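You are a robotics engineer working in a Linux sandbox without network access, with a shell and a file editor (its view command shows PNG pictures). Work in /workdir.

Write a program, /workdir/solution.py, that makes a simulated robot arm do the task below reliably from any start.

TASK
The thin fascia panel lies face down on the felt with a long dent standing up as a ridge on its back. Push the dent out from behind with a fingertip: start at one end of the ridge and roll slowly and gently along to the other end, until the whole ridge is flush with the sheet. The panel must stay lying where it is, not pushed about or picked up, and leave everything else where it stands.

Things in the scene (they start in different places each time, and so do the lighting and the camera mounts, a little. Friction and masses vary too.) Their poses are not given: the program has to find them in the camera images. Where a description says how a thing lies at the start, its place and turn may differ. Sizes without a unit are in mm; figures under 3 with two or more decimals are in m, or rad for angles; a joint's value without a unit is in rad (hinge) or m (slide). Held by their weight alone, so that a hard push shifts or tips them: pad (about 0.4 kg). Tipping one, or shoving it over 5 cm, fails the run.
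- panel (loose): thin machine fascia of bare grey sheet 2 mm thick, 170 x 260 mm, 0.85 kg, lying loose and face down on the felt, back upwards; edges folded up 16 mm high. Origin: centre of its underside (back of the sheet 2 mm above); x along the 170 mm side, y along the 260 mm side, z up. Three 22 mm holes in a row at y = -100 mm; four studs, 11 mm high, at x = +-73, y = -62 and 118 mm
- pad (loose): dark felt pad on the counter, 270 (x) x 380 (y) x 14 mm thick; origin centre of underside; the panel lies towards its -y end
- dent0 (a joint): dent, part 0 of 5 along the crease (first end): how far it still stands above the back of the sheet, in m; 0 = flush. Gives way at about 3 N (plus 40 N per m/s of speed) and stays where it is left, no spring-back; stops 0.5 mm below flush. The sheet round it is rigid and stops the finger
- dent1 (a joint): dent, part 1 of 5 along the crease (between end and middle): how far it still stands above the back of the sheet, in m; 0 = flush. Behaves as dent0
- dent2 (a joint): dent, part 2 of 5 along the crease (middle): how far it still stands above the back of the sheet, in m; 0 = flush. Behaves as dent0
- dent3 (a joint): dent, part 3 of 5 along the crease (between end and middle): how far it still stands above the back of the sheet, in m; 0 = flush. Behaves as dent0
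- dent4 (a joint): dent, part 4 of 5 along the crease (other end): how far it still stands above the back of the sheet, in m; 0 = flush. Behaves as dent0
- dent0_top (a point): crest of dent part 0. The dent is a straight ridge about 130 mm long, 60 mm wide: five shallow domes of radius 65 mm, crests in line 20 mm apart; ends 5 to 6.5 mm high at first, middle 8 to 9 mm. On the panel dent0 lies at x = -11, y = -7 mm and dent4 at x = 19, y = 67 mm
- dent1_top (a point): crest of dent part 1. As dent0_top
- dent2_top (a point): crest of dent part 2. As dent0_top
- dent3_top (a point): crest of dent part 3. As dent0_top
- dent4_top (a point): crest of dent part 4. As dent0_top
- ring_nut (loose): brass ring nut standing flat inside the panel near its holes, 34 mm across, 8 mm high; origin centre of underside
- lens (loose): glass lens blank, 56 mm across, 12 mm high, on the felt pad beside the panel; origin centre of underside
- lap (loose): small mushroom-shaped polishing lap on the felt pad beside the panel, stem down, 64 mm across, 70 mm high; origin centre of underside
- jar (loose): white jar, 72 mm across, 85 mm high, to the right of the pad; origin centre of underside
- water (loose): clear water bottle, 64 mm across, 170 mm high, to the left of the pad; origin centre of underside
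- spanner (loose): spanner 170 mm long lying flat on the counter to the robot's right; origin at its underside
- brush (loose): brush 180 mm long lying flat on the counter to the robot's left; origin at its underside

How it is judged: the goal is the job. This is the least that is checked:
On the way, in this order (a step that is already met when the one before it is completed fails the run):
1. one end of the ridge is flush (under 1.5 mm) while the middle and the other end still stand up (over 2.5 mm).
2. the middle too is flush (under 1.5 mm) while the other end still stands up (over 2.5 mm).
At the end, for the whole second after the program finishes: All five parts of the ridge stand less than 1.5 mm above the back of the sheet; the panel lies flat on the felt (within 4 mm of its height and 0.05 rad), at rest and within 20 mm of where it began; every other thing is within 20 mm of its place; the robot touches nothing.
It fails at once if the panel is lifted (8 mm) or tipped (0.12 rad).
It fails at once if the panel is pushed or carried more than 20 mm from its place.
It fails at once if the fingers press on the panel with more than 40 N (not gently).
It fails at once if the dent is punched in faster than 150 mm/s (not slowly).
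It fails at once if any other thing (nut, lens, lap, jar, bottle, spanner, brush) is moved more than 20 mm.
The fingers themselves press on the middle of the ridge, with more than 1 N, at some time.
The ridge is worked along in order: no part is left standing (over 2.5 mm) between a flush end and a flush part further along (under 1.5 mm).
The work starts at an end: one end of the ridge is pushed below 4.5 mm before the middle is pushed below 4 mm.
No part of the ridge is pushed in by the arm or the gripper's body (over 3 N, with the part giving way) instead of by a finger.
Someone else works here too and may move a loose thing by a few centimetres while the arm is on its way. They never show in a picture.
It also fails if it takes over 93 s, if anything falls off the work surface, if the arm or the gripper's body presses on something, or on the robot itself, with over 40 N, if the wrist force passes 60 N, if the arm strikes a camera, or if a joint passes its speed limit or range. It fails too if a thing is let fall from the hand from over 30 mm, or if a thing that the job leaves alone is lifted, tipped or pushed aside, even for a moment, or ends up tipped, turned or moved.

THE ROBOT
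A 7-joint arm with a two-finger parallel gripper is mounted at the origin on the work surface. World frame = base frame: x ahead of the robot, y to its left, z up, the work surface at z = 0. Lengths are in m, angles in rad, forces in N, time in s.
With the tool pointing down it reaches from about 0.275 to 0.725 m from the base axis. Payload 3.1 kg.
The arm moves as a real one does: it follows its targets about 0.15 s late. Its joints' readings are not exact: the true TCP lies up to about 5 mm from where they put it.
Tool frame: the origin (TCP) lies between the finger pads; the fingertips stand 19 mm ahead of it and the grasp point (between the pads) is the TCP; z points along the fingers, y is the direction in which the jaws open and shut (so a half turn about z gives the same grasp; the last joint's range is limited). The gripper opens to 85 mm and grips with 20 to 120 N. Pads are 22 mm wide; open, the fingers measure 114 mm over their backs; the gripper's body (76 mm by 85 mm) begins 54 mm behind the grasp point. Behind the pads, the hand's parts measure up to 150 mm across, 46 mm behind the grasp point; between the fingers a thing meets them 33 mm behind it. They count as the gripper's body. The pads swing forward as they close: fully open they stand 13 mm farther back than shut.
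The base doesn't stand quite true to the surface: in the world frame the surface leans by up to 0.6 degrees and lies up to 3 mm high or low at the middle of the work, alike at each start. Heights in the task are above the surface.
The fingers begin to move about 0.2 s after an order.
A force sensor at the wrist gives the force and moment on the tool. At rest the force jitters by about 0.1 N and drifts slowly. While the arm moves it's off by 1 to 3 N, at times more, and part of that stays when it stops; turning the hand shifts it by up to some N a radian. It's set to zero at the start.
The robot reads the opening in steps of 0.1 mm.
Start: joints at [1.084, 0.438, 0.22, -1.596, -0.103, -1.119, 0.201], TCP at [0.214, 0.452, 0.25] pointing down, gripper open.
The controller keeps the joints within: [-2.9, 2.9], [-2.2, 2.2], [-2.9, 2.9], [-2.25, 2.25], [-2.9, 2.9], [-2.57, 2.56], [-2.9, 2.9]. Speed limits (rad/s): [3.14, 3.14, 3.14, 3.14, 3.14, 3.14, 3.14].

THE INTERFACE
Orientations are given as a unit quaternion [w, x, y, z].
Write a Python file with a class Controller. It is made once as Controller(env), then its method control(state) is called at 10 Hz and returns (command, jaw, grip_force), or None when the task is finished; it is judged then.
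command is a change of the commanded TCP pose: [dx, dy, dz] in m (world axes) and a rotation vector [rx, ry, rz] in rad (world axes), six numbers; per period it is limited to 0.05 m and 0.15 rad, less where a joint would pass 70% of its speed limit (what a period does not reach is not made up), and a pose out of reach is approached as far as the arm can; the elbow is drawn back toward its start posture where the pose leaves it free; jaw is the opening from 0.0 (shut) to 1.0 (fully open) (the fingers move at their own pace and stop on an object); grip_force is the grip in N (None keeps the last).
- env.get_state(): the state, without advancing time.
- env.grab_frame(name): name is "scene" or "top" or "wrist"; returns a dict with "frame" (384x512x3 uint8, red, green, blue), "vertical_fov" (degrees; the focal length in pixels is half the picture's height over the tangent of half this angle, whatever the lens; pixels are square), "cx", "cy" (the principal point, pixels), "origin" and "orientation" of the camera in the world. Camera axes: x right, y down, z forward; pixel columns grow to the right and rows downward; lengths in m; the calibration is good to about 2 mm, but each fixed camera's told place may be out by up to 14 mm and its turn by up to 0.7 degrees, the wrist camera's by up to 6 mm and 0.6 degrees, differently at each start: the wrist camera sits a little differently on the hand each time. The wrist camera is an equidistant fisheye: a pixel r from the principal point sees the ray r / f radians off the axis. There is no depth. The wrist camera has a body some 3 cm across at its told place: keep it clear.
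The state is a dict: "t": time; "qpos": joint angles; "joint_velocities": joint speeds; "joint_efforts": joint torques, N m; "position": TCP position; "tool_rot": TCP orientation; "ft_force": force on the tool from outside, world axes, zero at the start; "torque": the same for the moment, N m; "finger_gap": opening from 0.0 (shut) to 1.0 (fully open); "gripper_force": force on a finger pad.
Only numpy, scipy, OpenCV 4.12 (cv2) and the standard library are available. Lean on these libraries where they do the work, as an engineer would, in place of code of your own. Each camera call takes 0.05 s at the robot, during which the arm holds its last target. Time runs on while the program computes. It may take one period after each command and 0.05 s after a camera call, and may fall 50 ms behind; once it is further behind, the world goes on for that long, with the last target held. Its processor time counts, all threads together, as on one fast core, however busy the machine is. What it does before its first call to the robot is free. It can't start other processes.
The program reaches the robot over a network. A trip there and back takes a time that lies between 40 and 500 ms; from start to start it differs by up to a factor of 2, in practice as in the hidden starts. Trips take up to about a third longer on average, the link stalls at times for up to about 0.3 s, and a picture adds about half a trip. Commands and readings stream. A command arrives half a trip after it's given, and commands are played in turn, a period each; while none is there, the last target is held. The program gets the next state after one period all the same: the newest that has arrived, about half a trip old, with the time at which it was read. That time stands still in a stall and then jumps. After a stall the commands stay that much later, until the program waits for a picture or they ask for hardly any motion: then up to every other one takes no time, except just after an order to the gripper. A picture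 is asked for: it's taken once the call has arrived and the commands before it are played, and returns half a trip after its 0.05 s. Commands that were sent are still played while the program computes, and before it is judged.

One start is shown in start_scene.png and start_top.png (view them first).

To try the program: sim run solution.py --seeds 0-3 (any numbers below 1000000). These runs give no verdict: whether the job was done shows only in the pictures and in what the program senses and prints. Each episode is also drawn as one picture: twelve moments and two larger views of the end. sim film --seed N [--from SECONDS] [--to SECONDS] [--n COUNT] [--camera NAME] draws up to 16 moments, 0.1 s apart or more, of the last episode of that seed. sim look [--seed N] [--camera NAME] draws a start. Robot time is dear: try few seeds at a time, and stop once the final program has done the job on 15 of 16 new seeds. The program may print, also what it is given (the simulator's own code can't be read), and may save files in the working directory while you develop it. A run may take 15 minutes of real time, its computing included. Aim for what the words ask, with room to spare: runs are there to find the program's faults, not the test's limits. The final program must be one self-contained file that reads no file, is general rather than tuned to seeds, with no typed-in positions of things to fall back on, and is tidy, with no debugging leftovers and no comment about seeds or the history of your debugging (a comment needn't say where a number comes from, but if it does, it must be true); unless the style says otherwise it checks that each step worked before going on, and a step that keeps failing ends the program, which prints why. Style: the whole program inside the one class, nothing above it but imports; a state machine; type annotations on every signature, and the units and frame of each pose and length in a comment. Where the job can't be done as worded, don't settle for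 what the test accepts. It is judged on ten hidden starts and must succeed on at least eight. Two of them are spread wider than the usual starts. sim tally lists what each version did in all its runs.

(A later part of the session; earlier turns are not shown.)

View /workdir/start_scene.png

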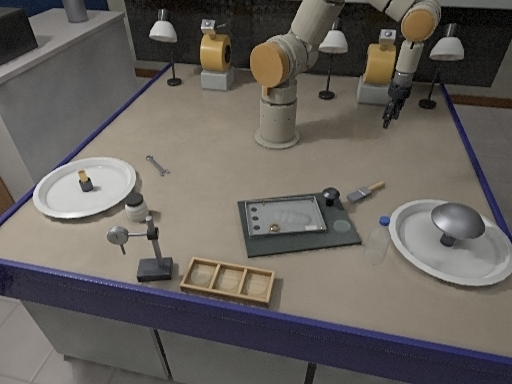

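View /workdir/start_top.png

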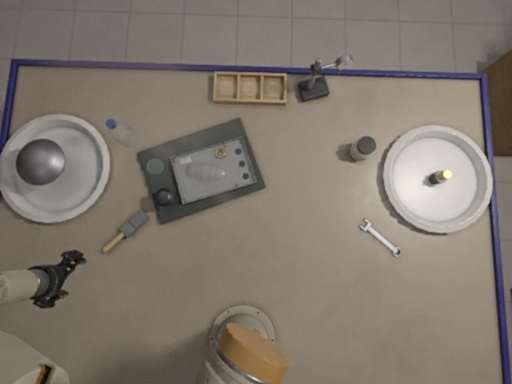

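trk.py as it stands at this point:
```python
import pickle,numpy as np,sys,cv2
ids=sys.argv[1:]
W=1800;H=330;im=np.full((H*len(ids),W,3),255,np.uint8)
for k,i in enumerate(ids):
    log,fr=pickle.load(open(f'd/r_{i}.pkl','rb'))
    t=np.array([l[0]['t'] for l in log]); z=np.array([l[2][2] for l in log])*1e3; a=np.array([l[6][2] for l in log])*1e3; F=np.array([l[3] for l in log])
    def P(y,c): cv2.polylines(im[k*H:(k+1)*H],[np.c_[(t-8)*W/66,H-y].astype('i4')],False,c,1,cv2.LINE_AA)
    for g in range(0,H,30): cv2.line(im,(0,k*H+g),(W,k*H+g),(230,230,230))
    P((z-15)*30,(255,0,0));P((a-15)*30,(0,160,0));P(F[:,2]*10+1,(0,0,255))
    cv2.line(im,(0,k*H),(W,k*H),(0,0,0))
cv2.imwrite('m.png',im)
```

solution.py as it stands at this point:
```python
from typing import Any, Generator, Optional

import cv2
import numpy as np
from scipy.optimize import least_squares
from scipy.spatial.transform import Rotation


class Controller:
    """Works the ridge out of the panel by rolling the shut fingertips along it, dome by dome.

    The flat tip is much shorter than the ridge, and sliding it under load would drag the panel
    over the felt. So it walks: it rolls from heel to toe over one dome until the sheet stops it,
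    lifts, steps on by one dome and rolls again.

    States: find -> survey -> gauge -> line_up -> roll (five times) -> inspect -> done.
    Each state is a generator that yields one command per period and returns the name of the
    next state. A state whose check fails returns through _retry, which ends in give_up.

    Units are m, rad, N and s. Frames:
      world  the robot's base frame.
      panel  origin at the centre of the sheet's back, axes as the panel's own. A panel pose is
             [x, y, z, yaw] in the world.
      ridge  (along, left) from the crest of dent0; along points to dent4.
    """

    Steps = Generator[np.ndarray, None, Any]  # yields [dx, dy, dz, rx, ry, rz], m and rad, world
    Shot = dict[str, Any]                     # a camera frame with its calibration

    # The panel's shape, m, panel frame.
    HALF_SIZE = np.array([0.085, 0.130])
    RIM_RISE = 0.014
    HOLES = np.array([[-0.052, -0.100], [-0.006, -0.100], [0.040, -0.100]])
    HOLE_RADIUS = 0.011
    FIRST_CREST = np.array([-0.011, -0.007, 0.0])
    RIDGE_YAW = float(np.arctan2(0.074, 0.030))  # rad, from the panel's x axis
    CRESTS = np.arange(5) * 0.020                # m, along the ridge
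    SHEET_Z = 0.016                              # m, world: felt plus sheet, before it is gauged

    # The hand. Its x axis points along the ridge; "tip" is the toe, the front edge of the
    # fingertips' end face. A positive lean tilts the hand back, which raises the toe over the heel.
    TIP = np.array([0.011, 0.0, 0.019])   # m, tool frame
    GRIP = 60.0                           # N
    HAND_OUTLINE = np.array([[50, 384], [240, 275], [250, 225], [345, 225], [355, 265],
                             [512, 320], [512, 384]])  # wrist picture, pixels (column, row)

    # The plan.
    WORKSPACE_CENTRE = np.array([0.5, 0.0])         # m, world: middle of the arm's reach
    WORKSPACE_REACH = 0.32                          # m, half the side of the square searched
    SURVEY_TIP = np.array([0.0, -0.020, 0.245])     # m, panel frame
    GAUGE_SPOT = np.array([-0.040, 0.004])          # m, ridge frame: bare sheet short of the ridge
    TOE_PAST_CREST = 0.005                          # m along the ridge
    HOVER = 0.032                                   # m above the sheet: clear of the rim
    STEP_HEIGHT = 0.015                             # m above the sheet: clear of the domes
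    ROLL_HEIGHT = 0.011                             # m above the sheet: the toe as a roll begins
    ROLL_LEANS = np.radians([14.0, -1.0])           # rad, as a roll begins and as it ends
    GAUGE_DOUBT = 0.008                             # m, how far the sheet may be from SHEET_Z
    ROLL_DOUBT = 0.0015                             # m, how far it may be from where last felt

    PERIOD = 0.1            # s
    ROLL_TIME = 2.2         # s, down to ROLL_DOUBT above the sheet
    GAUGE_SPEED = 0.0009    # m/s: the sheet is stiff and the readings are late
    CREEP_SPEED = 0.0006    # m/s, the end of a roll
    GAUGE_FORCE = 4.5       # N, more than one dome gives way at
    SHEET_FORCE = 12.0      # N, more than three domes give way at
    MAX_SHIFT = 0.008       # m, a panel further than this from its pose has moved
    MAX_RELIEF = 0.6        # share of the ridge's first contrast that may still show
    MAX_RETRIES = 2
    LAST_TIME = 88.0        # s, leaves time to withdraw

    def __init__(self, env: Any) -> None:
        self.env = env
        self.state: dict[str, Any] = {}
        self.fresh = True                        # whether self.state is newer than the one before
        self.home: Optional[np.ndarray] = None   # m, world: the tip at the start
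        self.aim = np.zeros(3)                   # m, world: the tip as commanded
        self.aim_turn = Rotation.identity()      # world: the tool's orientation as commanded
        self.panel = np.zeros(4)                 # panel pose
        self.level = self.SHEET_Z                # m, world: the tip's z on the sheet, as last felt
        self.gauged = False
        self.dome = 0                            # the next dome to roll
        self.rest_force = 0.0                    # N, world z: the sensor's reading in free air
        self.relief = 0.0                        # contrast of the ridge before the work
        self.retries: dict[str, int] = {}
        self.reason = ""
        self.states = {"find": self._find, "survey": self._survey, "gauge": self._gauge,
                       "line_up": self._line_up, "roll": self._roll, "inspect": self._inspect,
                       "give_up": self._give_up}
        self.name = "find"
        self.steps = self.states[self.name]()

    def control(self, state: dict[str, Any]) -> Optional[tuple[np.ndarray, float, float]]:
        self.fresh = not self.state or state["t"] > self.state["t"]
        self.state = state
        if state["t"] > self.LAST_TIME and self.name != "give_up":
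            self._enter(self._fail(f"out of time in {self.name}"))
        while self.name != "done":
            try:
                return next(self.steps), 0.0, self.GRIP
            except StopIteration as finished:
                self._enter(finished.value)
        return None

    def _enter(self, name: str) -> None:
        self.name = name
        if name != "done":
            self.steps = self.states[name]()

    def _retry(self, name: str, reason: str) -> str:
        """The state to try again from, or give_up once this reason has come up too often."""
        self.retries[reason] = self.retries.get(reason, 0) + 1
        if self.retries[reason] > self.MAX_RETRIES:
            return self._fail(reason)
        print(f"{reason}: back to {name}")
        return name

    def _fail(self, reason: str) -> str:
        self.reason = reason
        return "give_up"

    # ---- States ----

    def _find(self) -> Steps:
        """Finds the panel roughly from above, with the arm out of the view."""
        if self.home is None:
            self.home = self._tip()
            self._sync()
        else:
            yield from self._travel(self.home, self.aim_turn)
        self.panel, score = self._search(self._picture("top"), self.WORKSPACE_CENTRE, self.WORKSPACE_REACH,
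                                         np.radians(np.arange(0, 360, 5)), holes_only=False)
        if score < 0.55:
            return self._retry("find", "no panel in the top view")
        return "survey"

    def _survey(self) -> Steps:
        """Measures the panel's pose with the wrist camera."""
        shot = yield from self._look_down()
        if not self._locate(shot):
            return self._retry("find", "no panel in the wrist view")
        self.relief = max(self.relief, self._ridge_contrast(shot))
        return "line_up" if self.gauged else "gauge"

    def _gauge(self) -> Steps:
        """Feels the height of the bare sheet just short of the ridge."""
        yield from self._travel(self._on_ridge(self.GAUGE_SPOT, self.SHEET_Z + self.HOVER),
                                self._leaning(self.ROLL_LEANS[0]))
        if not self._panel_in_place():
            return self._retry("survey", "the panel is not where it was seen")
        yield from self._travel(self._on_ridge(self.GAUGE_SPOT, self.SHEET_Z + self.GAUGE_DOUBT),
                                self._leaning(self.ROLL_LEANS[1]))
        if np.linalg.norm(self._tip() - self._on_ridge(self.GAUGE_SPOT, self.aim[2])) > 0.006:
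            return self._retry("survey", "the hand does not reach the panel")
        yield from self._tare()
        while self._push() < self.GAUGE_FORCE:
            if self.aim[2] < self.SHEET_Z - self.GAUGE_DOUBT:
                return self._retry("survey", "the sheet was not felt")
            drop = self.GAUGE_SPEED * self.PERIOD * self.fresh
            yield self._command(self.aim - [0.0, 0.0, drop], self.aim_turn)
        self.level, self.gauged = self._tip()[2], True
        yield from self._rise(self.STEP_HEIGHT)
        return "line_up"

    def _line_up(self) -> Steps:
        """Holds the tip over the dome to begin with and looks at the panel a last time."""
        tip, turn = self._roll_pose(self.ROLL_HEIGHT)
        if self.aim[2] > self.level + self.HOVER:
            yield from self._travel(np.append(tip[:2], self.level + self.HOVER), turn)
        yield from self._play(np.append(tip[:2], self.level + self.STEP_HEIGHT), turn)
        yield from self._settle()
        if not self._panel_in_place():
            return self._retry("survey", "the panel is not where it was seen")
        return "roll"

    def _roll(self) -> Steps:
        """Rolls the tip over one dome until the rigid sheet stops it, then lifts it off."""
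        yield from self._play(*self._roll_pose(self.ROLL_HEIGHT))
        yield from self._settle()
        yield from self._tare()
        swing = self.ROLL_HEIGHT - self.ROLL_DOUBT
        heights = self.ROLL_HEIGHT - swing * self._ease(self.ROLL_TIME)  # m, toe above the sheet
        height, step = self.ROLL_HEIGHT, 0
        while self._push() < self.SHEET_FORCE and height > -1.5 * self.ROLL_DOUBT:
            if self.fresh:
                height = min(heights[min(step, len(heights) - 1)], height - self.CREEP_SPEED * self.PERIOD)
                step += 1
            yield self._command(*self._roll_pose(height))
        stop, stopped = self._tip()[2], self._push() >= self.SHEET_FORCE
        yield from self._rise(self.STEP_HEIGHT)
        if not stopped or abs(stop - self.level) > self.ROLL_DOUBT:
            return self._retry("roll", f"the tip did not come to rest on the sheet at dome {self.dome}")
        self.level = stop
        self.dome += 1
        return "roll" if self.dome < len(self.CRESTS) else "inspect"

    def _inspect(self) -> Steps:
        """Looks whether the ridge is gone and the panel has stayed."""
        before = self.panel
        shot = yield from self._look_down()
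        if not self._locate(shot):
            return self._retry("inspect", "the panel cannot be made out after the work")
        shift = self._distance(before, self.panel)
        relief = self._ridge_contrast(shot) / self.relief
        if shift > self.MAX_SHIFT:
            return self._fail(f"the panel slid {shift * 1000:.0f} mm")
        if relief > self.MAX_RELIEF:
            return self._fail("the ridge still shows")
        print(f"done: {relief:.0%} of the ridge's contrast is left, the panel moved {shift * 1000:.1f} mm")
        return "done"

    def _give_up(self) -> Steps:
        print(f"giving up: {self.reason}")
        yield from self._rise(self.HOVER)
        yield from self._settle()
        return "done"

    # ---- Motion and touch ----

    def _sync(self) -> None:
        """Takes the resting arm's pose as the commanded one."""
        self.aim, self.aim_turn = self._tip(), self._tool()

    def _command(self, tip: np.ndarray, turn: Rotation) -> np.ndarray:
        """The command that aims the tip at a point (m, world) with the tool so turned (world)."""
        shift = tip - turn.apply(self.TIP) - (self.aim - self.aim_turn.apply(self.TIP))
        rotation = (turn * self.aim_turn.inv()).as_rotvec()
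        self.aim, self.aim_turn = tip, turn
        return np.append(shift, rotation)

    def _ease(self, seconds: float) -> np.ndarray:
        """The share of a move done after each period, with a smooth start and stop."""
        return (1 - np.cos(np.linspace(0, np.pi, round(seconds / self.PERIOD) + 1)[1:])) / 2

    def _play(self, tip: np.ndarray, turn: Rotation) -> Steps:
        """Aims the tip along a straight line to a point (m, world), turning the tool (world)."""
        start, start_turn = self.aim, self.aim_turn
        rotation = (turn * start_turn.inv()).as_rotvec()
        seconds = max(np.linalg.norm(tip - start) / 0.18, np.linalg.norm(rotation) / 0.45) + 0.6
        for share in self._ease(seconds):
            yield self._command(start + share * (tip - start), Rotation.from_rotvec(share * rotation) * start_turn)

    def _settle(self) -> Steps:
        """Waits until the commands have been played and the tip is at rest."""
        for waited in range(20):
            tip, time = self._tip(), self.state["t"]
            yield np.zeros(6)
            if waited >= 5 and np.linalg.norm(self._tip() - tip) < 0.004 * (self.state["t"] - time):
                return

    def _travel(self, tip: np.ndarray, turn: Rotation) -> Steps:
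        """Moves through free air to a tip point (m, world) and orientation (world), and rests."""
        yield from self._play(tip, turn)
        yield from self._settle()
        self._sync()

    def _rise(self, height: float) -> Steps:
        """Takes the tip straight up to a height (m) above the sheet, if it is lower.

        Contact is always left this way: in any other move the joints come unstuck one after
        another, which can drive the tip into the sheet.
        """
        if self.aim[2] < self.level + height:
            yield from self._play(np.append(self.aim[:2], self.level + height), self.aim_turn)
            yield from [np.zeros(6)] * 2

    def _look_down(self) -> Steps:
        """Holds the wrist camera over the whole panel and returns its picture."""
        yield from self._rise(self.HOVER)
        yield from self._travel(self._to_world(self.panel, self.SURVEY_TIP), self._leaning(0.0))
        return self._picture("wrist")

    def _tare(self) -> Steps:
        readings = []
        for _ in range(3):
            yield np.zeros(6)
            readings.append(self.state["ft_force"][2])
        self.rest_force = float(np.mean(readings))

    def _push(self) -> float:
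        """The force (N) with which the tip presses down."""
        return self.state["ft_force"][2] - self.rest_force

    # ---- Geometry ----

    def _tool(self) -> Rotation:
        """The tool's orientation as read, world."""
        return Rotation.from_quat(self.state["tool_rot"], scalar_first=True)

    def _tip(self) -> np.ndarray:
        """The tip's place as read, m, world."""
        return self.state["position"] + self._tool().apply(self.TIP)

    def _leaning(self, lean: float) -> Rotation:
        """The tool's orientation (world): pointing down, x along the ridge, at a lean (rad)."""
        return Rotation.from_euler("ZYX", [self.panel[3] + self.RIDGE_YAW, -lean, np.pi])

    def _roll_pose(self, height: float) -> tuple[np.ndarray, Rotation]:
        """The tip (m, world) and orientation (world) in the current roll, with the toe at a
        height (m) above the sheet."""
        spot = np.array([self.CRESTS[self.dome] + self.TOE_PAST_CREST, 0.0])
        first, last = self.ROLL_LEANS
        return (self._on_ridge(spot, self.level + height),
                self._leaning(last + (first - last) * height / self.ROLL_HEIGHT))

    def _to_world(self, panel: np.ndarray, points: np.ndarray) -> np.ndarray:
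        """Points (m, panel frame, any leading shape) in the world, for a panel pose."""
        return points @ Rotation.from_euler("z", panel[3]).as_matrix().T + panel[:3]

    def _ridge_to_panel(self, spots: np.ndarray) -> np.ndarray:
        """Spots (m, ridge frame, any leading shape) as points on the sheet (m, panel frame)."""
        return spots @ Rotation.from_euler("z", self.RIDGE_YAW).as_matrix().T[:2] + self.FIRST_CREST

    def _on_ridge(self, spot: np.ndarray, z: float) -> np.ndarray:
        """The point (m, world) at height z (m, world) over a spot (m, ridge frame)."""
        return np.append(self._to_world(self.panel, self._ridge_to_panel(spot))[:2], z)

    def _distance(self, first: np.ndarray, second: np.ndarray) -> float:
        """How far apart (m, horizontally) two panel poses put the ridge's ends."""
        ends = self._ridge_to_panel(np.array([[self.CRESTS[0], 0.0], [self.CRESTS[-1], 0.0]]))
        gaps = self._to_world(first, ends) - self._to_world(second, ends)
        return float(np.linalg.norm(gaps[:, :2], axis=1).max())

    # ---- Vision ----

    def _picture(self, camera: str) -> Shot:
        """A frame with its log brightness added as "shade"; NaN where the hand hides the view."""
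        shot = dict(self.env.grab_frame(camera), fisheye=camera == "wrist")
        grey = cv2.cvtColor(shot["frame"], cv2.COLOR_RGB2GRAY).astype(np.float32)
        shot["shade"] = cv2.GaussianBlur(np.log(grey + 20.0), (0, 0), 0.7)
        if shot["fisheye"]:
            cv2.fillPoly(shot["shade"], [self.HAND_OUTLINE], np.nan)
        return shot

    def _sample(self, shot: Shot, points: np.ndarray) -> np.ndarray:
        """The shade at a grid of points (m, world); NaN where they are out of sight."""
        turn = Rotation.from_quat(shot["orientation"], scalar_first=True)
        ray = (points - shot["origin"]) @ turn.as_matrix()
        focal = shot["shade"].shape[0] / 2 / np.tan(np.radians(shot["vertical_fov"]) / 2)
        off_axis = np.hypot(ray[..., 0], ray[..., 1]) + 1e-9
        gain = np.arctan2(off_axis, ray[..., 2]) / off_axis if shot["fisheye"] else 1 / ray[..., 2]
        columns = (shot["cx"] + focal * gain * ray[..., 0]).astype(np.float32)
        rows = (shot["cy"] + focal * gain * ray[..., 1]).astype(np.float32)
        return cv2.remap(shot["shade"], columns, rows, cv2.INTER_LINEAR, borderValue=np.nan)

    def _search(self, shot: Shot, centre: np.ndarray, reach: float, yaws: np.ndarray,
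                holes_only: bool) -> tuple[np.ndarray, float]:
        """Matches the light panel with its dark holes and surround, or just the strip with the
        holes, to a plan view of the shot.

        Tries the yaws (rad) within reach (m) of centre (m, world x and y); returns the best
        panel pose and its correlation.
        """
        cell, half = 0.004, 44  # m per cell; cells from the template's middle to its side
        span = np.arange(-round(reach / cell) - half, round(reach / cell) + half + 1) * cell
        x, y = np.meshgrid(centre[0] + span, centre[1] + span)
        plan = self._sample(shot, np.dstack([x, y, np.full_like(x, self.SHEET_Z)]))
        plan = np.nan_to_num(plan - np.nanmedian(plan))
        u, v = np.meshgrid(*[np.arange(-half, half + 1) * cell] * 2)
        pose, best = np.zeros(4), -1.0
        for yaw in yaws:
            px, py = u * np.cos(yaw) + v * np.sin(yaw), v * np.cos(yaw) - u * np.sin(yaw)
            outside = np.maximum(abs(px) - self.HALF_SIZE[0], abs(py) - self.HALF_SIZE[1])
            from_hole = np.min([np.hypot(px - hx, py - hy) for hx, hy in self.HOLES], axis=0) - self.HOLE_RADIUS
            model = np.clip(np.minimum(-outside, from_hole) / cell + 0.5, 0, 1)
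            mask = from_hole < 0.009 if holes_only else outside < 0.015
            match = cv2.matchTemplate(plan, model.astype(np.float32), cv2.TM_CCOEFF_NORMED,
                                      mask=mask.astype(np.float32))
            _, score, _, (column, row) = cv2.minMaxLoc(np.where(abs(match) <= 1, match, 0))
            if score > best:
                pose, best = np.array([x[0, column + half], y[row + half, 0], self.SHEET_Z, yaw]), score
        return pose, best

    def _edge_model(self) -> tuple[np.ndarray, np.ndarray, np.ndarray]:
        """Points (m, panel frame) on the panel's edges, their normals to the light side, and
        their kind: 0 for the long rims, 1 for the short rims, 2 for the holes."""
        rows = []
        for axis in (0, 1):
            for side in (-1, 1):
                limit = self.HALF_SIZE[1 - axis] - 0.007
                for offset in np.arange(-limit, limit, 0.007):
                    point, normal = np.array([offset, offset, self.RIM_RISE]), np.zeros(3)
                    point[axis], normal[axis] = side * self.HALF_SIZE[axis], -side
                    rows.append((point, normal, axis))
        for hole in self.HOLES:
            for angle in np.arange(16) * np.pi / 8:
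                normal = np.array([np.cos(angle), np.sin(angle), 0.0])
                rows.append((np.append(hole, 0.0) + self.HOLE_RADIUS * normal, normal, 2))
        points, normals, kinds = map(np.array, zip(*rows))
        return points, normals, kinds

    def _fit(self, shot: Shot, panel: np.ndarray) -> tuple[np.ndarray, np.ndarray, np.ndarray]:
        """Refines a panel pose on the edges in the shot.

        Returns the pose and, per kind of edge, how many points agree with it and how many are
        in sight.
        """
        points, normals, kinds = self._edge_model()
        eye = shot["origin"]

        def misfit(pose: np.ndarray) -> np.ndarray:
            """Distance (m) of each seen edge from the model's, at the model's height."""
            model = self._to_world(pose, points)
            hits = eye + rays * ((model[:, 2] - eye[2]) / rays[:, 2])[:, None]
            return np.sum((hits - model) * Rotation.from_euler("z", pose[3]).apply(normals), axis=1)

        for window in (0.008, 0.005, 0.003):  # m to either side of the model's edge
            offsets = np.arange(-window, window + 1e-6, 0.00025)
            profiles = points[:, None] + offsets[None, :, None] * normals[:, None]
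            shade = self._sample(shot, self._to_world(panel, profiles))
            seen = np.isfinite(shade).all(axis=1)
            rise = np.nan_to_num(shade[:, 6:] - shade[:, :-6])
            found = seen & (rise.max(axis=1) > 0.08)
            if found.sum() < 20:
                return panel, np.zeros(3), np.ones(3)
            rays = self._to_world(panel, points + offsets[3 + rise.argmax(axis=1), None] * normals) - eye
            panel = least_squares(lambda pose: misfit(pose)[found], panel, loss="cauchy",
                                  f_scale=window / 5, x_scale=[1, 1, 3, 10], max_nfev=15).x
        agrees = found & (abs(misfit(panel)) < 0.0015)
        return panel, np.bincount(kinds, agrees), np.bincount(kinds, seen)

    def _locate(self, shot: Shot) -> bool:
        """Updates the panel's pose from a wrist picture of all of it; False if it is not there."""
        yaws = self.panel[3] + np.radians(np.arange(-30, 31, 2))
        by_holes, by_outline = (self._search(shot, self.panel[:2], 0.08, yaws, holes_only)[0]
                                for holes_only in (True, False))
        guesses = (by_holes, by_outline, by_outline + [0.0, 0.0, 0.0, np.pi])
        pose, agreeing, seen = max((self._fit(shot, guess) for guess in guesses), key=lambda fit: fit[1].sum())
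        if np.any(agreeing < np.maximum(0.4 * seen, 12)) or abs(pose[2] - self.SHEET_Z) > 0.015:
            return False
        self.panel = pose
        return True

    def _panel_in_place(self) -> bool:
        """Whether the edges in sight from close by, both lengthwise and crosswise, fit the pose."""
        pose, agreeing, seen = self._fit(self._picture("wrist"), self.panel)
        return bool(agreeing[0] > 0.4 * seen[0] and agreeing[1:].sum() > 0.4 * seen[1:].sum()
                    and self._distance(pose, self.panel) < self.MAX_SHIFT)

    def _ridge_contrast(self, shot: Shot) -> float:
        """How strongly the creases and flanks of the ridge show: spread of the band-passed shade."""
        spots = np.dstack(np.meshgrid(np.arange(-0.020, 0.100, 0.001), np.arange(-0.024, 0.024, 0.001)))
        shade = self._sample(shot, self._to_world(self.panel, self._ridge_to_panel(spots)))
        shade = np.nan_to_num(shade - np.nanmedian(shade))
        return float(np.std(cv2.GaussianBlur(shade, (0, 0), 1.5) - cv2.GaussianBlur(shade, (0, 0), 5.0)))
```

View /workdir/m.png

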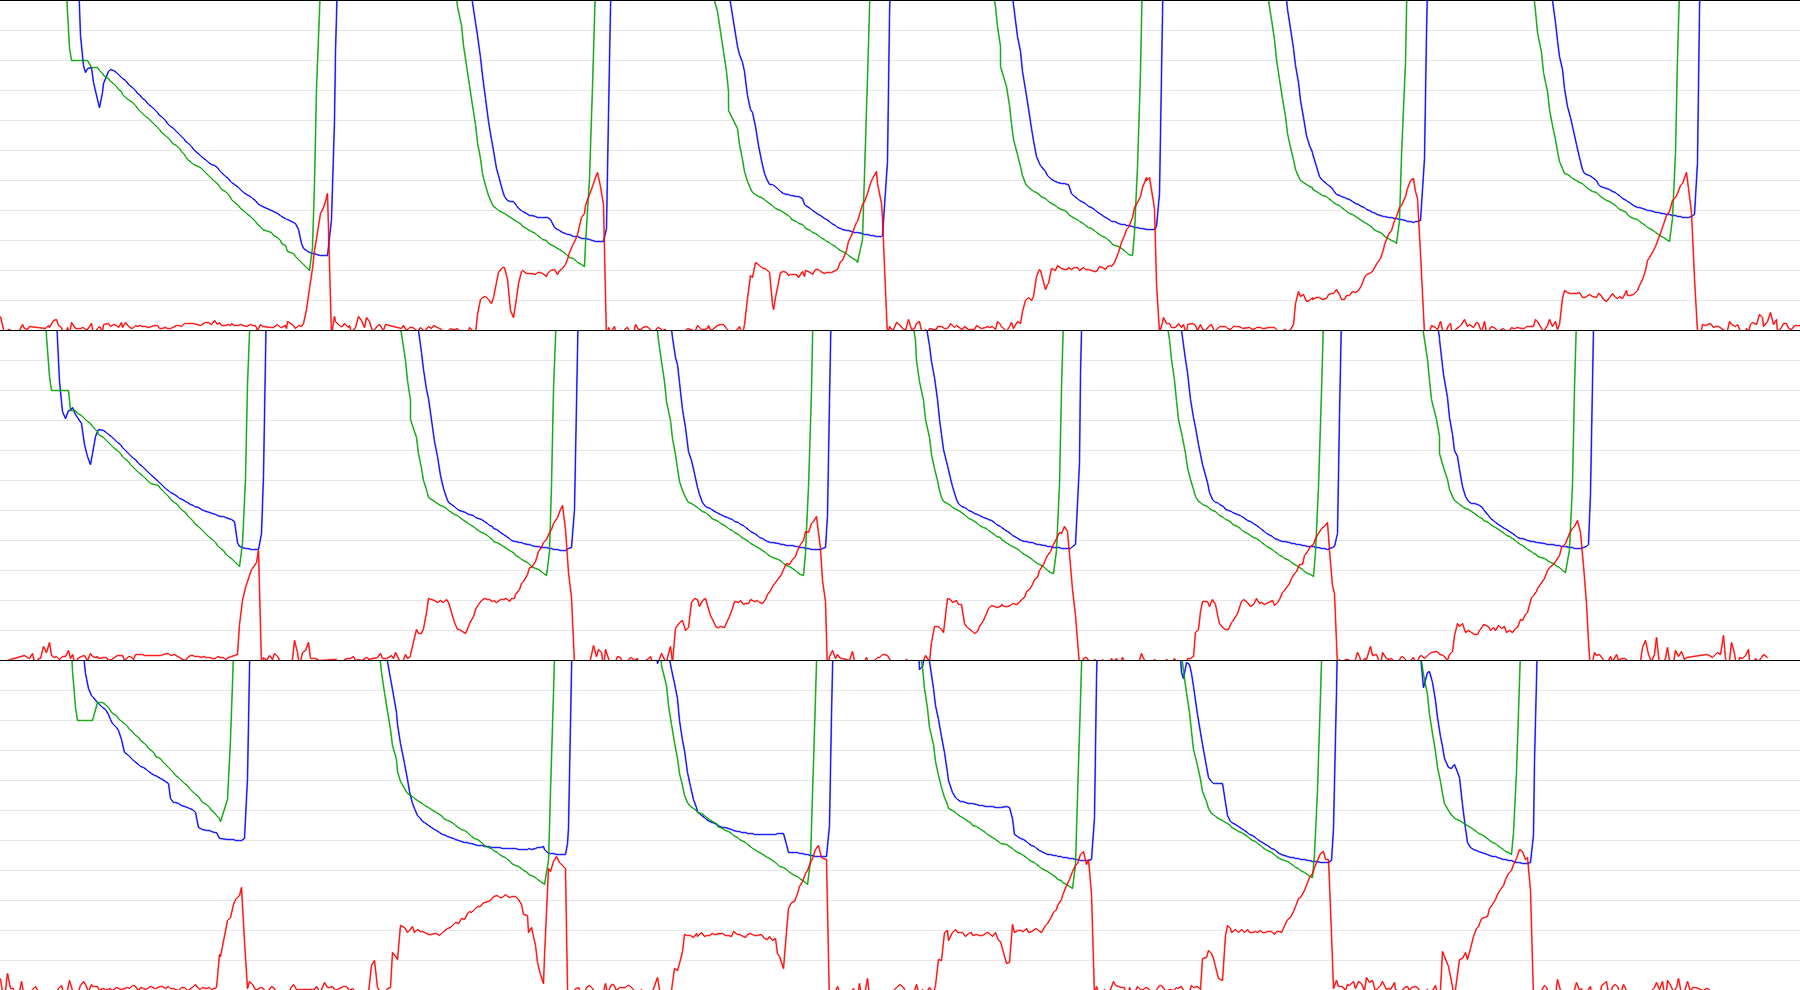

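```bash
cd /workdir; cat > ed.py <<'E'
s=open('solution.py').read()
def rep(a,b):
    global s
    assert s.count(a)==1,a
    s=s.replace(a,b)
def between(a,b,new):
    global s
    i=s.index(a); j=s.index(b,i); s=s[:i]+new+s[j:]
between('        yield from self._travel(self._on_ridge(self.GAUGE_SPOT, self.SHEET_Z + self.GAUGE_DOUBT)','        yield from self._rise(self.STEP_HEIGHT)','''        start = self._on_ridge(self.GAUGE_SPOT, self.SHEET_Z + self.HOVER)
        yield from self._travel(start, self._leaning(self.ROLL_LEANS[1]))
        if np.linalg.norm(self._tip() - start) > 0.006:
            return self._retry("survey", "the hand does not reach the panel")
        yield from self._tare()
        offsets = []  # m, read less commanded height while creeping
        for height in self._descent(self.aim[2] - self.SHEET_Z, self.GAUGE_DOUBT, self.GAUGE_SPEED, 0.020):
            if self._push() > self.GAUGE_FORCE:
                break
            if height < -self.GAUGE_DOUBT:
                return self._retry("survey", "the sheet was not felt")
            if height < self.GAUGE_DOUBT:
                offsets.append(self._tip()[2] - self.aim[2] - self.GAUGE_SPEED * self.LAG)
            yield self._command(np.append(self.aim[:2], self.SHEET_Z + height), self.aim_turn)
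        if not offsets:
            return self._retry("survey", "something stands on the sheet")
        self.aim = self.aim + [0.0, 0.0, np.median(offsets)]
        self.level, self.gauged = self._tip()[2], True
''')
between('        swing = self.ROLL','        stop, stopped','''        for height in self._descent(self.ROLL_HEIGHT, self.ROLL_CREEP, self.ROLL_SPEED, 0.007):
            if (self._push() > self.SHEET_FORCE or height < -self.MAX_LEAD
                    or self._tip()[2] < self.level - self.ROLL_DOUBT):
                break
            yield self._command(*self._roll_pose(height))
''')
rep("self._push() >= self.SHEET_FORCE","self._push() > self.SHEET_FORCE")
rep('''    def _play(''','''    def _descent(self, height: float, creep_from: float, creep_speed: float, top_speed: float) -> Iterator[float]:
        """Heights (m), one per period, that slow down smoothly from top_speed (m/s) to creep_speed
        (m/s) at the height creep_from (m). They stand still while no readings arrive."""
        speed = 0.0
        while True:
            if self.fresh:
                tapered = creep_speed + self.TAPER * max(height - creep_from, 0.0)
                speed = min(speed + top_speed / 5, top_speed, tapered)
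                height -= speed * self.PERIOD
            yield height

    def _play(''')
rep("Any, Generator, Optional","Any, Generator, Iterator, Optional")
between('    ROLL_TIME =','    GAUGE_FORCE','''    LAG = 0.45              # s, typically from a command to the reading of its effect
    GAUGE_SPEED = 0.001     # m/s on meeting the sheet, which is stiff
    ROLL_SPEED = 0.0007     # m/s, likewise
    TAPER = 1.2             # 1/s, rate of slowing down; the joints stick after a sudden stop
''')
rep('''where last felt

''','''where last felt
    ROLL_CREEP = 0.001                              # m above the sheet: the slowest part of a roll
    MAX_LEAD = 0.004                                # m, most the tip is aimed below the sheet

''')
open('solution.py','w').write(s)
E
python3 ed.py; python3 mkdev.py; sim run dev.py --seeds 14-17 | tee o.txt; python3 trk.py $(grep -o 'id [0-9]*' o.txt | cut -c4-)
```

View /workdir/m.png

```text
seed 14: ran (76.89 s, 0.77 s of it while the program computed)
  peaks (forces smoothed over 0.04 s; joint_speed as a share of its limit): {'wrist_N': 14.79, 'joint_speed': 0.26}
  printed:
    search [ 544. -164.   16.   25.] 0.84
    0.0 survey 16.00 | fit survey [ 547.7 -178.7   22.2   23.7] [72. 26. 29.] [72. 26. 31.]
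    fit survey [ 547.7 -178.7   22.2   23.7] [72. 26. 29.] [72. 26. 31.]
    6.4 gauge 16.00 | fit gauge [ 547.4 -178.3   20.    23.9] [50.  0.  8.] [50.  3. 15.]
    20.3 line_up 20.02 | fit line_up [ 548.5 -180.1   19.5   23.9] [46.  8.  0.] [46.  8.  0.]
    22.2 roll 20.02 | 32.7 roll 19.52 | 43.2 roll 19.38 | 53.5 roll 19.27 | 62.7 roll 19.20 | 71.5 inspect 19.05 | fit inspect [ 547.7 -179.    22.3   23.7] [72. 29. 43.] [72. 29. 45.]
    fit inspect [ 547.7 -179.    22.3   23.7] [72. 29. 44.] [72. 29. 45.]
    done: 17% of the ridge's contrast is left, the panel moved 0.3 mm
    74.9 done 19.05 | id 302551
    gauge Fz 9.5 Fh 2.7; line_up Fz 0.8 Fh 0.8; roll Fz 14.8 Fh 3.7; 
seed 15: ran (77.72 s, 0.81 s of it while the program computed)
  peaks (forces smoothed over 0.04 s; joint_speed as a share of its limit): {'wrist_N': 16.53, 'joint_speed': 0.22}
  printed:
    search [528. -68.  16. 335.] 0.84
    0.0 survey 16.00 | fit survey [522.3 -74.3  23.6 333.8] [72. 27. 38.] [72. 27. 38.]
    fit survey [522.3 -74.3  23.7 333.8] [72. 26. 37.] [72. 27. 38.]
    5.9 gauge 16.00 | fit gauge [523.4 -75.4  22.2 333.9] [50.  3. 10.] [50.  3. 16.]
    23.0 line_up 18.38 | fit line_up [523.7 -74.9  22.  334. ] [46.  7.  0.] [46.  7.  0.]
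    25.5 roll 18.38 | 33.5 roll 18.60 | 43.3 roll 18.69 | 53.0 roll 18.76 | 63.1 roll 18.87 | 72.0 inspect 18.98 | fit inspect [522.3 -74.3  23.9 333.8] [72. 28. 43.] [72. 28. 44.]
    fit inspect [522.3 -74.3  23.9 333.8] [72. 28. 43.] [72. 28. 44.]
    done: 11% of the ridge's contrast is left, the panel moved 0.1 mm
    75.5 done 18.98 | id 284317
    gauge Fz 11.2 Fh 4.1; line_up Fz 0.7 Fh 1.0; roll Fz 16.1 Fh 6.5; 
seed 16: ran (73.19 s, 0.8 s of it while the program computed)
  peaks (forces smoothed over 0.04 s; joint_speed as a share of its limit): {'wrist_N': 16.6, 'joint_speed': 0.2}
  printed:
    search [ 528. -120.   16.  355.] 0.89
    0.0 survey 16.00 | fit survey [ 535.1 -117.1   24.2  356.6] [71. 27. 34.] [71. 27. 43.]
    fit survey [ 535.1 -117.1   24.3  356.6] [71. 27. 31.] [71. 27. 43.]
    6.4 gauge 16.00 | fit gauge [ 534.7 -117.    21.8  356.7] [51.  1. 11.] [51.  3. 13.]
    22.1 line_up 19.09 | fit line_up [ 534.7 -117.8   21.2  356.7] [47.  8.  0.] [47.  8.  0.]
    24.0 roll 19.09 | 32.6 roll 19.03 | 41.1 roll 19.04 | 49.7 roll 19.04 | 58.9 roll 19.03 | 67.6 inspect 18.98 | fit inspect [ 535.2 -117.1   24.2  356.6] [72. 27. 27.] [72. 27. 44.]
    fit inspect [ 535.2 -117.1   24.2  356.6] [72. 28. 27.] [72. 28. 44.]
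    done: 20% of the ridge's contrast is left, the panel moved 0.2 mm
    71.1 done 18.98 | id 277580
    gauge Fz 12.5 Fh 3.0; line_up Fz 1.1 Fh 1.7; roll Fz 16.3 Fh 4.9; 
seed 17: ran (73.35 s, 0.67 s of it while the program computed)
  peaks (forces smoothed over 0.04 s; joint_speed as a share of its limit): {'wrist_N': 17.04, 'joint_speed': 0.19}
  printed:
    search [512. -84.  16. 340.] 0.92
    0.0 survey 16.00 | fit survey [529.4 -94.2  24.6 341.1] [67. 27. 35.] [67. 27. 43.]
    fit survey [529.4 -94.2  24.5 341.1] [67. 27. 37.] [67. 27. 43.]
    5.9 gauge 16.00 | fit gauge [528.3 -94.7  24.  341. ] [50.  3. 13.] [50.  3. 13.]
    21.6 line_up 18.67 | fit line_up [527.8 -95.7  23.3 341.1] [46.  8.  0.] [46.  8.  0.]
    23.5 roll 18.67 | 32.1 roll 18.79 | 41.3 roll 18.81 | 50.4 roll 18.91 | 59.4 roll 18.98 | 67.8 inspect 19.02 | fit inspect [529.4 -94.2  24.3 341. ] [72. 27. 38.] [72. 27. 44.]
    fit inspect [529.4 -94.2  24.2 341. ] [72. 27. 39.] [72. 27. 44.]
    done: 13% of the ridge's contrast is left, the panel moved 0.1 mm
    71.3 done 19.02 | id 306044
    gauge Fz 12.8 Fh 3.5; line_up Fz 1.0 Fh 1.4; roll Fz 16.4 Fh 5.9; 
seed 14 drawn, picture: /workdir/pics/film_19_14.png
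seed 15 drawn, picture: /workdir/pics/film_19_15.png
seed 16 drawn, picture: /workdir/pics/film_19_16.png
seed 17 drawn, picture: /workdir/pics/film_19_17.png
4 run
```

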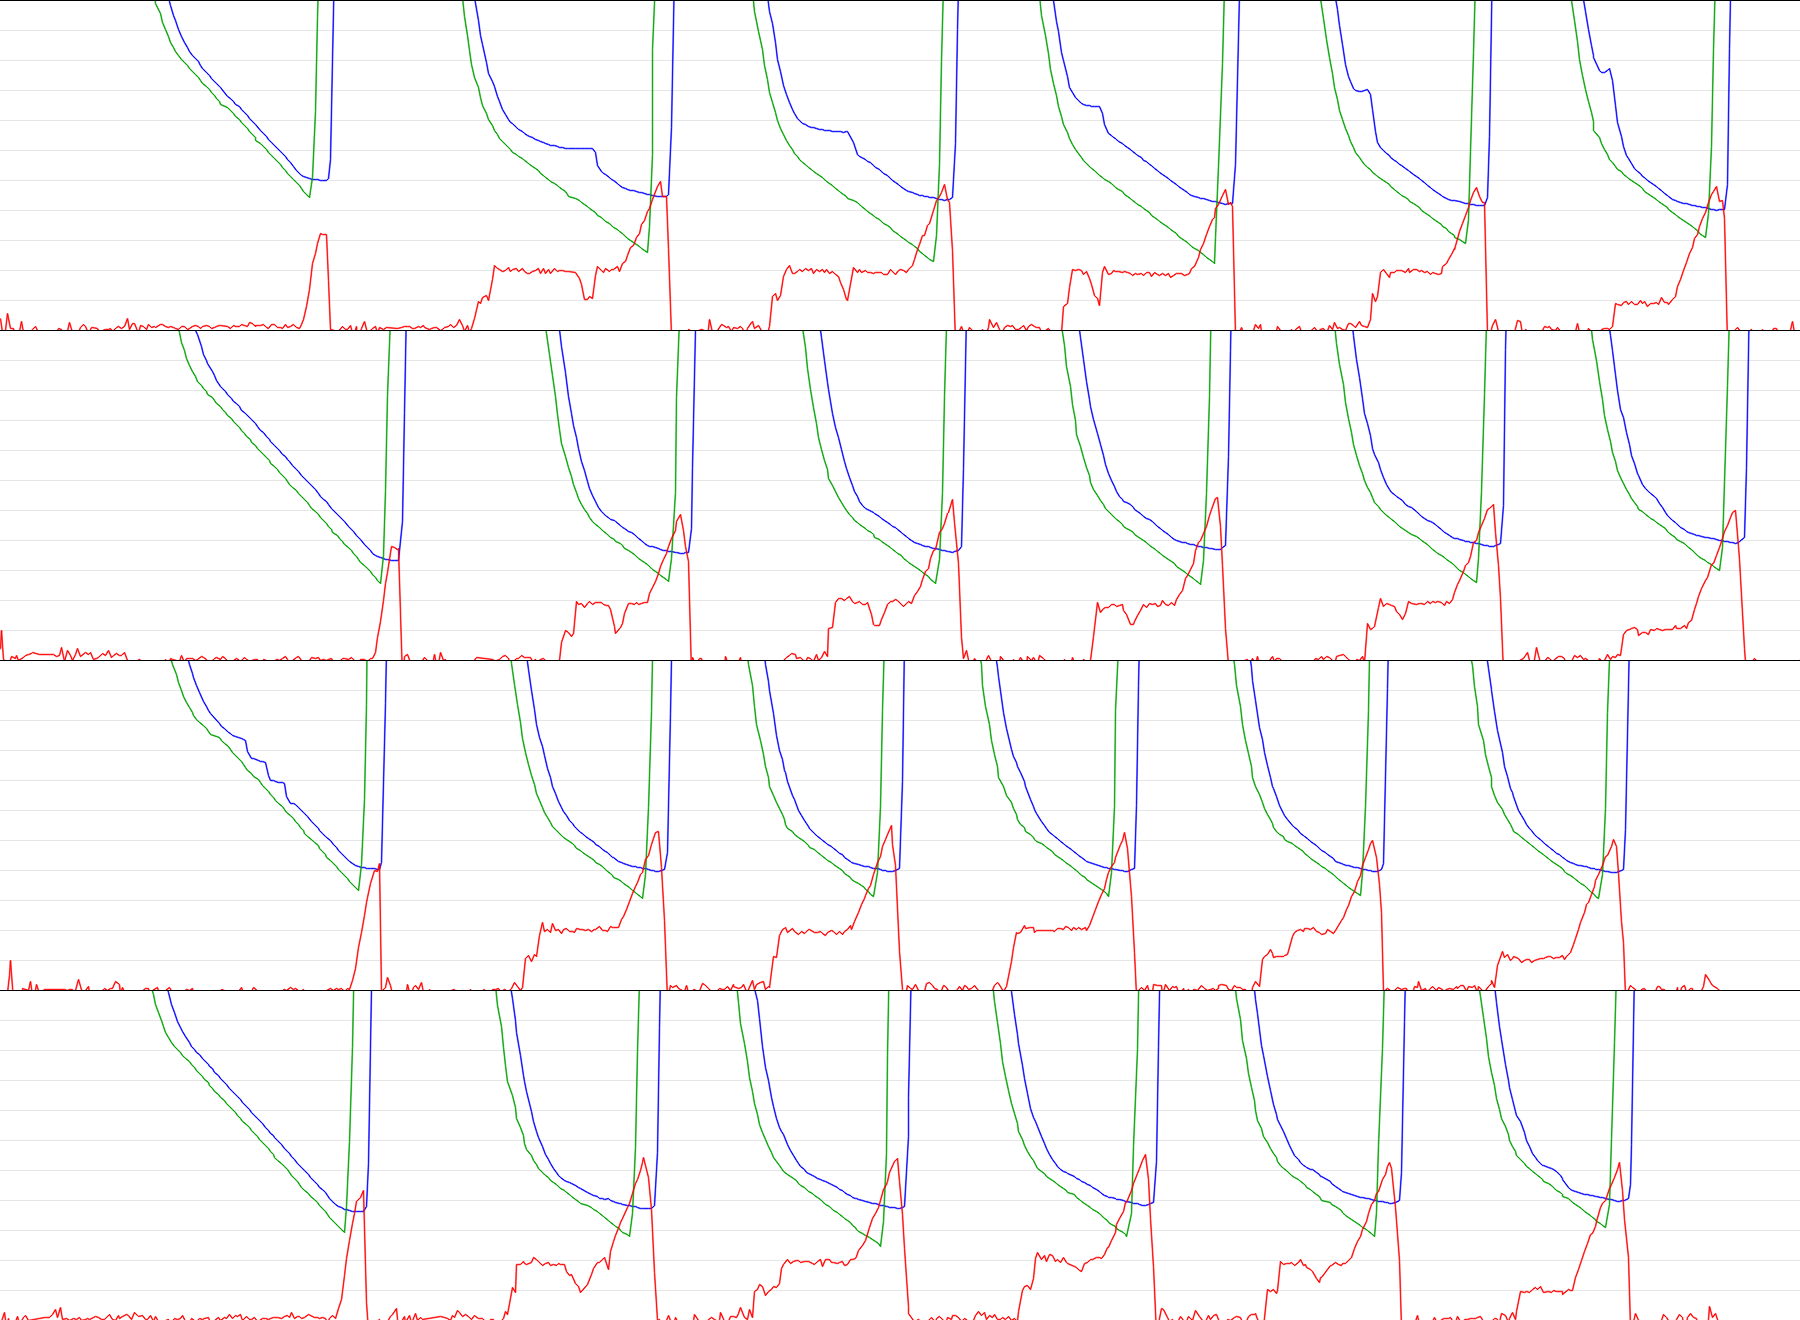

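```bash
cd /workdir; cat > ed.py <<'E'
s=open('solution.py').read()
def rep(a,b):
    global s
    assert s.count(a)==1,a
    s=s.replace(a,b)
def between(a,b,new):
    global s
    i=s.index(a); j=s.index(b,i); s=s[:i]+new+s[j:]
rep('''        shot = yield from self._look_down()
        if not self._locate(shot):
            return self._retry("find", "no panel in the wrist view")
''','''        before = self.panel
        shot = yield from self._look_down()
        if not self._locate(shot):
            return self._retry("find", "no panel in the wrist view")
        self.confirmed = self.relief > 0 and self._distance(before, self.panel) < self.MAX_SHIFT / 2
''')
rep('''        self.gauged = False
''','''        self.gauged = False                      # whether the sheet has been felt
        self.confirmed = False                   # whether a second survey has just agreed with the first
''')
rep('''        yield from self._travel(self._on_ridge(self.GAUGE_SPOT, self.SHEET_Z + self.HOVER),
                                self._leaning(self.ROLL_LEANS[0]))
''','''        yield from self._hover()
''')
between('        tip, turn = self._roll_pose(self.ROLL_HEIGHT)\n        if self.aim','        yield from self._settle()','''        if self.aim[2] > self.level + self.HOVER:
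            yield from self._hover()
        tip, turn = self._roll_pose(self.ROLL_HEIGHT)
        yield from self._play(np.append(tip[:2], self.level + self.STEP_HEIGHT), turn)
''')
rep('''    def _look_down(''','''    def _hover(self) -> Steps:
        """Holds the tip above the next dome, leaning back so that the camera sees the far rim."""
        tip, turn = self._roll_pose(self.ROLL_HEIGHT)
        yield from self._travel(np.append(tip[:2], self.level + self.HOVER), turn)

    def _look_down(''')
s=s.replace("        yield from self._tare()\n","")
between('    def _tare(','    def _push','')
between('    def _settle(','    def _travel','''    def _settle(self) -> Steps:
        """Waits in free air until the tip is at rest, and zeroes the force there."""
        forces = []
        for waited in range(20):
            tip, time = self._tip(), self.state["t"]
            yield np.zeros(6)
            forces.append(self.state["ft_force"][2])
            if waited >= 6 and np.linalg.norm(self._tip() - tip) < 0.004 * (self.state["t"] - time):
                break
        self.rest_force = float(np.mean(forces[-3:]))

''')
between('        guesses = (by_holes','    def _ridge_contrast','''        pose, agreeing, seen = max(self._fit(shot, by_holes), self._fit(shot, by_outline),
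                                   key=lambda fit: fit[1].sum())
        turned = self._fit(shot, by_outline + [0.0, 0.0, 0.0, np.pi])
        if turned[1][2] > agreeing[2] + 12:
            pose, agreeing, seen = turned
        sides = agreeing[0] > max(0.5 * seen[0], 25)
        both_ends, holes = agreeing[1] > 24, agreeing[2] > 16  # glare can wash the holes out
        if not (sides and (both_ends or holes)) or abs(pose[2] - self.SHEET_Z) > 0.018:
            return False
        self.panel = pose
        return True

    def _panel_in_place(self) -> bool:
        """Whether the edges in sight from close by, both lengthwise and crosswise, fit the pose.

        A pose just confirmed from above, where all the edges show, needs no such look.
        """
        if self.confirmed:
            self.confirmed = False
            return True
        pose, agreeing, seen = self._fit(self._picture("wrist"), self.panel)
        return bool(agreeing[0] > 0.5 * seen[0] and agreeing[1:].sum() > 0.5 * seen[1:].sum()
                    and self._distance(pose, self.panel) < self.MAX_SHIFT)

''')
rep("GAUGE_SPEED = 0.001     #","GAUGE_SPEED = 0.0012    #")
rep("TAPER = 1.2 ","TAPER = 1.4 ")
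open('solution.py','w').write(s)
E
python3 ed.py
cat > off2.py <<'E'
import pickle,glob,numpy as np,cv2
from solution import Controller
log,fr=pickle.load(open(glob.glob('d/r_*')[0],'rb')); base=fr[0][1]
class Env:
    def grab_frame(s,n): return s.f
e=Env(); c=Controller(e)
for l in open('l.txt'):
    e.f=dict(base,frame=cv2.imread(l.split()[-1])[...,::-1].copy()); sh=c._picture('top')
    p,s=c._search(sh,c.WORKSPACE_CENTRE,.32,np.radians(np.arange(0,360,5)),False)
    q,s2=c._search(sh,p[:2],.04,p[3]+np.pi+np.radians([-5,0,5]),False)
    print(np.round(p*[1e3,1e3,1e3,57.3]),round(s,2),round(s2,2))
rng=np.random.default_rng(0)
for f in glob.glob('d/r_*')+glob.glob('d/s_275*'):
    log,fr=pickle.load(open(f,'rb')); o=[]
    for cam,sh,st,name,p in fr:
        if name in('survey','inspect'):
            c.panel=p; c._locate(sh); p=c.panel
            for k in range(2):
                c.panel=p+np.r_[rng.uniform(-.04,.04,2),0,rng.uniform(-.3,.3)+np.pi*k]
                o.append((c._locate(sh),round(c._distance(p,c.panel)*1e3,1)))
        if name in('line_up',) and 'r_' in f:
            n=0
            for k in range(24):
                a=rng.uniform(0,6.3); r=rng.uniform(.012,.05); c.panel=p+[r*np.cos(a),r*np.sin(a),0,rng.uniform(-.05,.05)*(k%2)]; e.f=sh; n+=c._panel_in_place()
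            o.append(('missed',n))
    print(f,o)
E
python3 off2.py
```

```text
[588. -80.  16. 335.] 0.9 0.79
[ 460. -112.   16.  305.] 0.92 0.84
[568. 144.  16. 345.] 0.89 0.82
[616. 124.  16.   0.] 0.88 0.79
[ 564. -156.   16.   20.] 0.84 0.79
[544. -80.  16. 330.] 0.82 0.76
[ 532. -112.   16.  355.] 0.88 0.8
[ 536. -104.   16.  340.] 0.91 0.81
[ 508. -128.   16.  335.] 0.89 0.8
[584.   0.  16. 345.] 0.93 0.84
[ 496. -140.   16.  340.] 0.86 0.79
[516. -64.  16. 340.] 0.87 0.76
[508. -72.  16.  25.] 0.86 0.77
[512.  32.  16. 330.] 0.88 0.81
[512.  28.  16.  20.] 0.88 0.78
[584. -60.  16. 345.] 0.84 0.77
[500. -64.  16. 335.] 0.89 0.81
[ 512. -180.   16.  315.] 0.86 0.77
[540.  60.  16. 345.] 0.86 0.78
[540. -24.  16.   5.] 0.89 0.79
[528. -56.  16. 345.] 0.9 0.82
[ 560. -152.   16.   30.] 0.86 0.79
[576. 104.  16. 355.] 0.9 0.79
[ 564. -104.   16.  345.] 0.82 0.71
d/r_306666.pkl [(True, 0.0), (True, 0.0), ('missed', 1), (True, 0.1), (True, 0.1)]
d/r_275091.pkl [(True, 0.0), (True, 0.0), ('missed', 0), (True, 0.0), (True, 0.0)]
d/r_306044.pkl [(True, 0.0), (True, 0.1), ('missed', 3), (True, 0.1), (True, 0.1)]
d/r_302551.pkl [(True, 0.0), (True, 0.0), ('missed', 0), (True, 0.0), (True, 0.0)]
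d/r_277580.pkl [(True, 0.0), (True, 0.1), ('missed', 2), (True, 0.0), (True, 0.0)]
d/r_284317.pkl [(True, 0.0), (True, 0.0), ('missed', 2), (True, 0.0), (True, 0.0)]
d/s_275091.pkl [(True, 0.1), (True, 0.0), (True, 0.0), (True, 0.0), (True, 0.0), (False, 168.9), (True, 0.0), (True, 0.0), (True, 0.0), (False, 113.6)]
```

```bash
cd /workdir; cat > off3.py <<'E'
import pickle,glob,numpy as np,cv2,sys
from solution import Controller
class Env:
    def grab_frame(s,n): return s.f
e=Env(); c=Controller(e)
for f in glob.glob('d/r_*'):
    log,fr=pickle.load(open(f,'rb'))
    for cam,sh,st,name,p in fr:
        if name in('line_up','gauge'):
            e.f=sh; miss=[]
            for dx in (0,):
              for dy in range(-50,51,5):
                c.panel=p.copy(); c.panel[:3]=c._to_world(p,np.array([dx,dy,0])*1e-3)
                if c._panel_in_place(): miss.append(dy)
            for dx in range(-50,51,5):
                c.panel=p.copy(); c.panel[:3]=c._to_world(p,np.array([dx,0,0])*1e-3)
                if c._panel_in_place(): miss.append(f'x{dx}')
            print(f,name,miss)
E
python3 off3.py
```

```text
d/r_306666.pkl gauge [-5, 0, 5, 'x-5', 'x0', 'x5']
d/r_306666.pkl line_up [-25, -20, -15, -10, -5, 0, 'x-5', 'x0', 'x5']
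d/r_275091.pkl gauge [-5, 0, 5, 'x-5', 'x0', 'x5']
d/r_275091.pkl line_up [-15, -10, -5, 0, 5, 'x-20', 'x-15', 'x-5', 'x0', 'x5']
d/r_306044.pkl gauge [-35, -30, -25, -5, 0, 5, 'x-5', 'x0', 'x5']
d/r_306044.pkl line_up [-25, -20, -15, -5, 0, 5, 'x-5', 'x0', 'x5']
d/r_302551.pkl gauge []
d/r_302551.pkl line_up [-15, -5, 0, 5, 'x-5', 'x0', 'x5']
d/r_277580.pkl gauge [-5, 0, 5, 'x-5', 'x0', 'x5']
d/r_277580.pkl line_up [-15, -5, 0, 5, 'x-5', 'x0', 'x5']
d/r_284317.pkl gauge [-5, 0, 5, 'x-5', 'x0', 'x5']
d/r_284317.pkl line_up [-15, -10, -5, 0, 5, 'x-25', 'x-20', 'x-15', 'x-10', 'x-5', 'x0', 'x5']
```

```bash
cd /workdir; cat > off4.py <<'E'
import pickle,glob,numpy as np,cv2,sys
from solution import Controller
c=Controller(None)
def plan(sh,p,m,z,s1,s2,clip):
    x,y=np.meshgrid(np.arange(-(44+m),45+m)*.002,np.arange(-(66+m),67+m)*.002)
    a=c._sample(sh,c._to_world(p,np.dstack([x,y,x*0+z])))
    ok=np.isfinite(a).astype('f4'); a=np.nan_to_num(a)
    b=lambda s: cv2.GaussianBlur(a,(0,0),s)/(cv2.GaussianBlur(ok,(0,0),s)+1e-6)
    return np.clip(b(s1)-b(s2),-clip,clip)*ok
D=[pickle.load(open(f,'rb'))[1] for f in glob.glob('d/r_*')+glob.glob('d/s_2*')]
for par in [(0,1,3,.03),(.002,1,3,.02),(.004,1,3,.05),(.004,1.5,4,.03),(.007,1.5,5,.1),(.003,.7,2,.015)]:
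  o=[];ims=[]
  for fr in D:
    ref=fr[1][1]
    for cam,sh,st,name,p in fr[:5]:
        if name in('line_up','gauge'):
            A=plan(ref,p,30,*par);B=plan(sh,p,0,*par); m=cv2.matchTemplate(A,B,cv2.TM_CCORR)
            yy,xx=np.mgrid[-30:31,-30:31]; near=np.hypot(xx,yy)<=3; far=np.hypot(xx,yy)>4
            o.append(m[near].max()/m[far].max()); ims+=[A[30:-30,30:-30],B]
  print(par,np.round(o,1))
E
python3 off4.py
```

```text
(0, 1, 3, 0.03) [1.2 1.2 1.5 1.6 1.6 1.7 2.1 1.3 2.  1.6 1.7 1.8 1.4 1.8 1.3 1.5]
(0.002, 1, 3, 0.02) [1.4 1.2 1.5 1.4 1.5 1.6 1.8 1.4 1.9 1.6 1.6 1.8 1.7 2.  1.  1.5]
(0.004, 1, 3, 0.05) [1.5 1.1 1.6 1.  1.5 1.7 1.9 1.2 1.8 1.2 1.5 1.4 1.7 1.8 0.7 1.5]
(0.004, 1.5, 4, 0.03) [1.1 1.1 1.3 1.2 1.2 1.4 1.5 1.2 1.5 1.2 1.4 1.3 1.2 1.4 0.9 1.3]
(0.007, 1.5, 5, 0.1) [1.  1.  1.3 1.1 1.2 1.1 1.4 1.2 1.3 1.1 1.3 1.1 1.1 1.4 0.9 1.3]
(0.003, 0.7, 2, 0.015) [1.9 1.6 2.  1.8 2.3 2.5 2.1 1.5 1.8 1.9 1.7 1.7 1.4 1.8 1.4 1.8]
```

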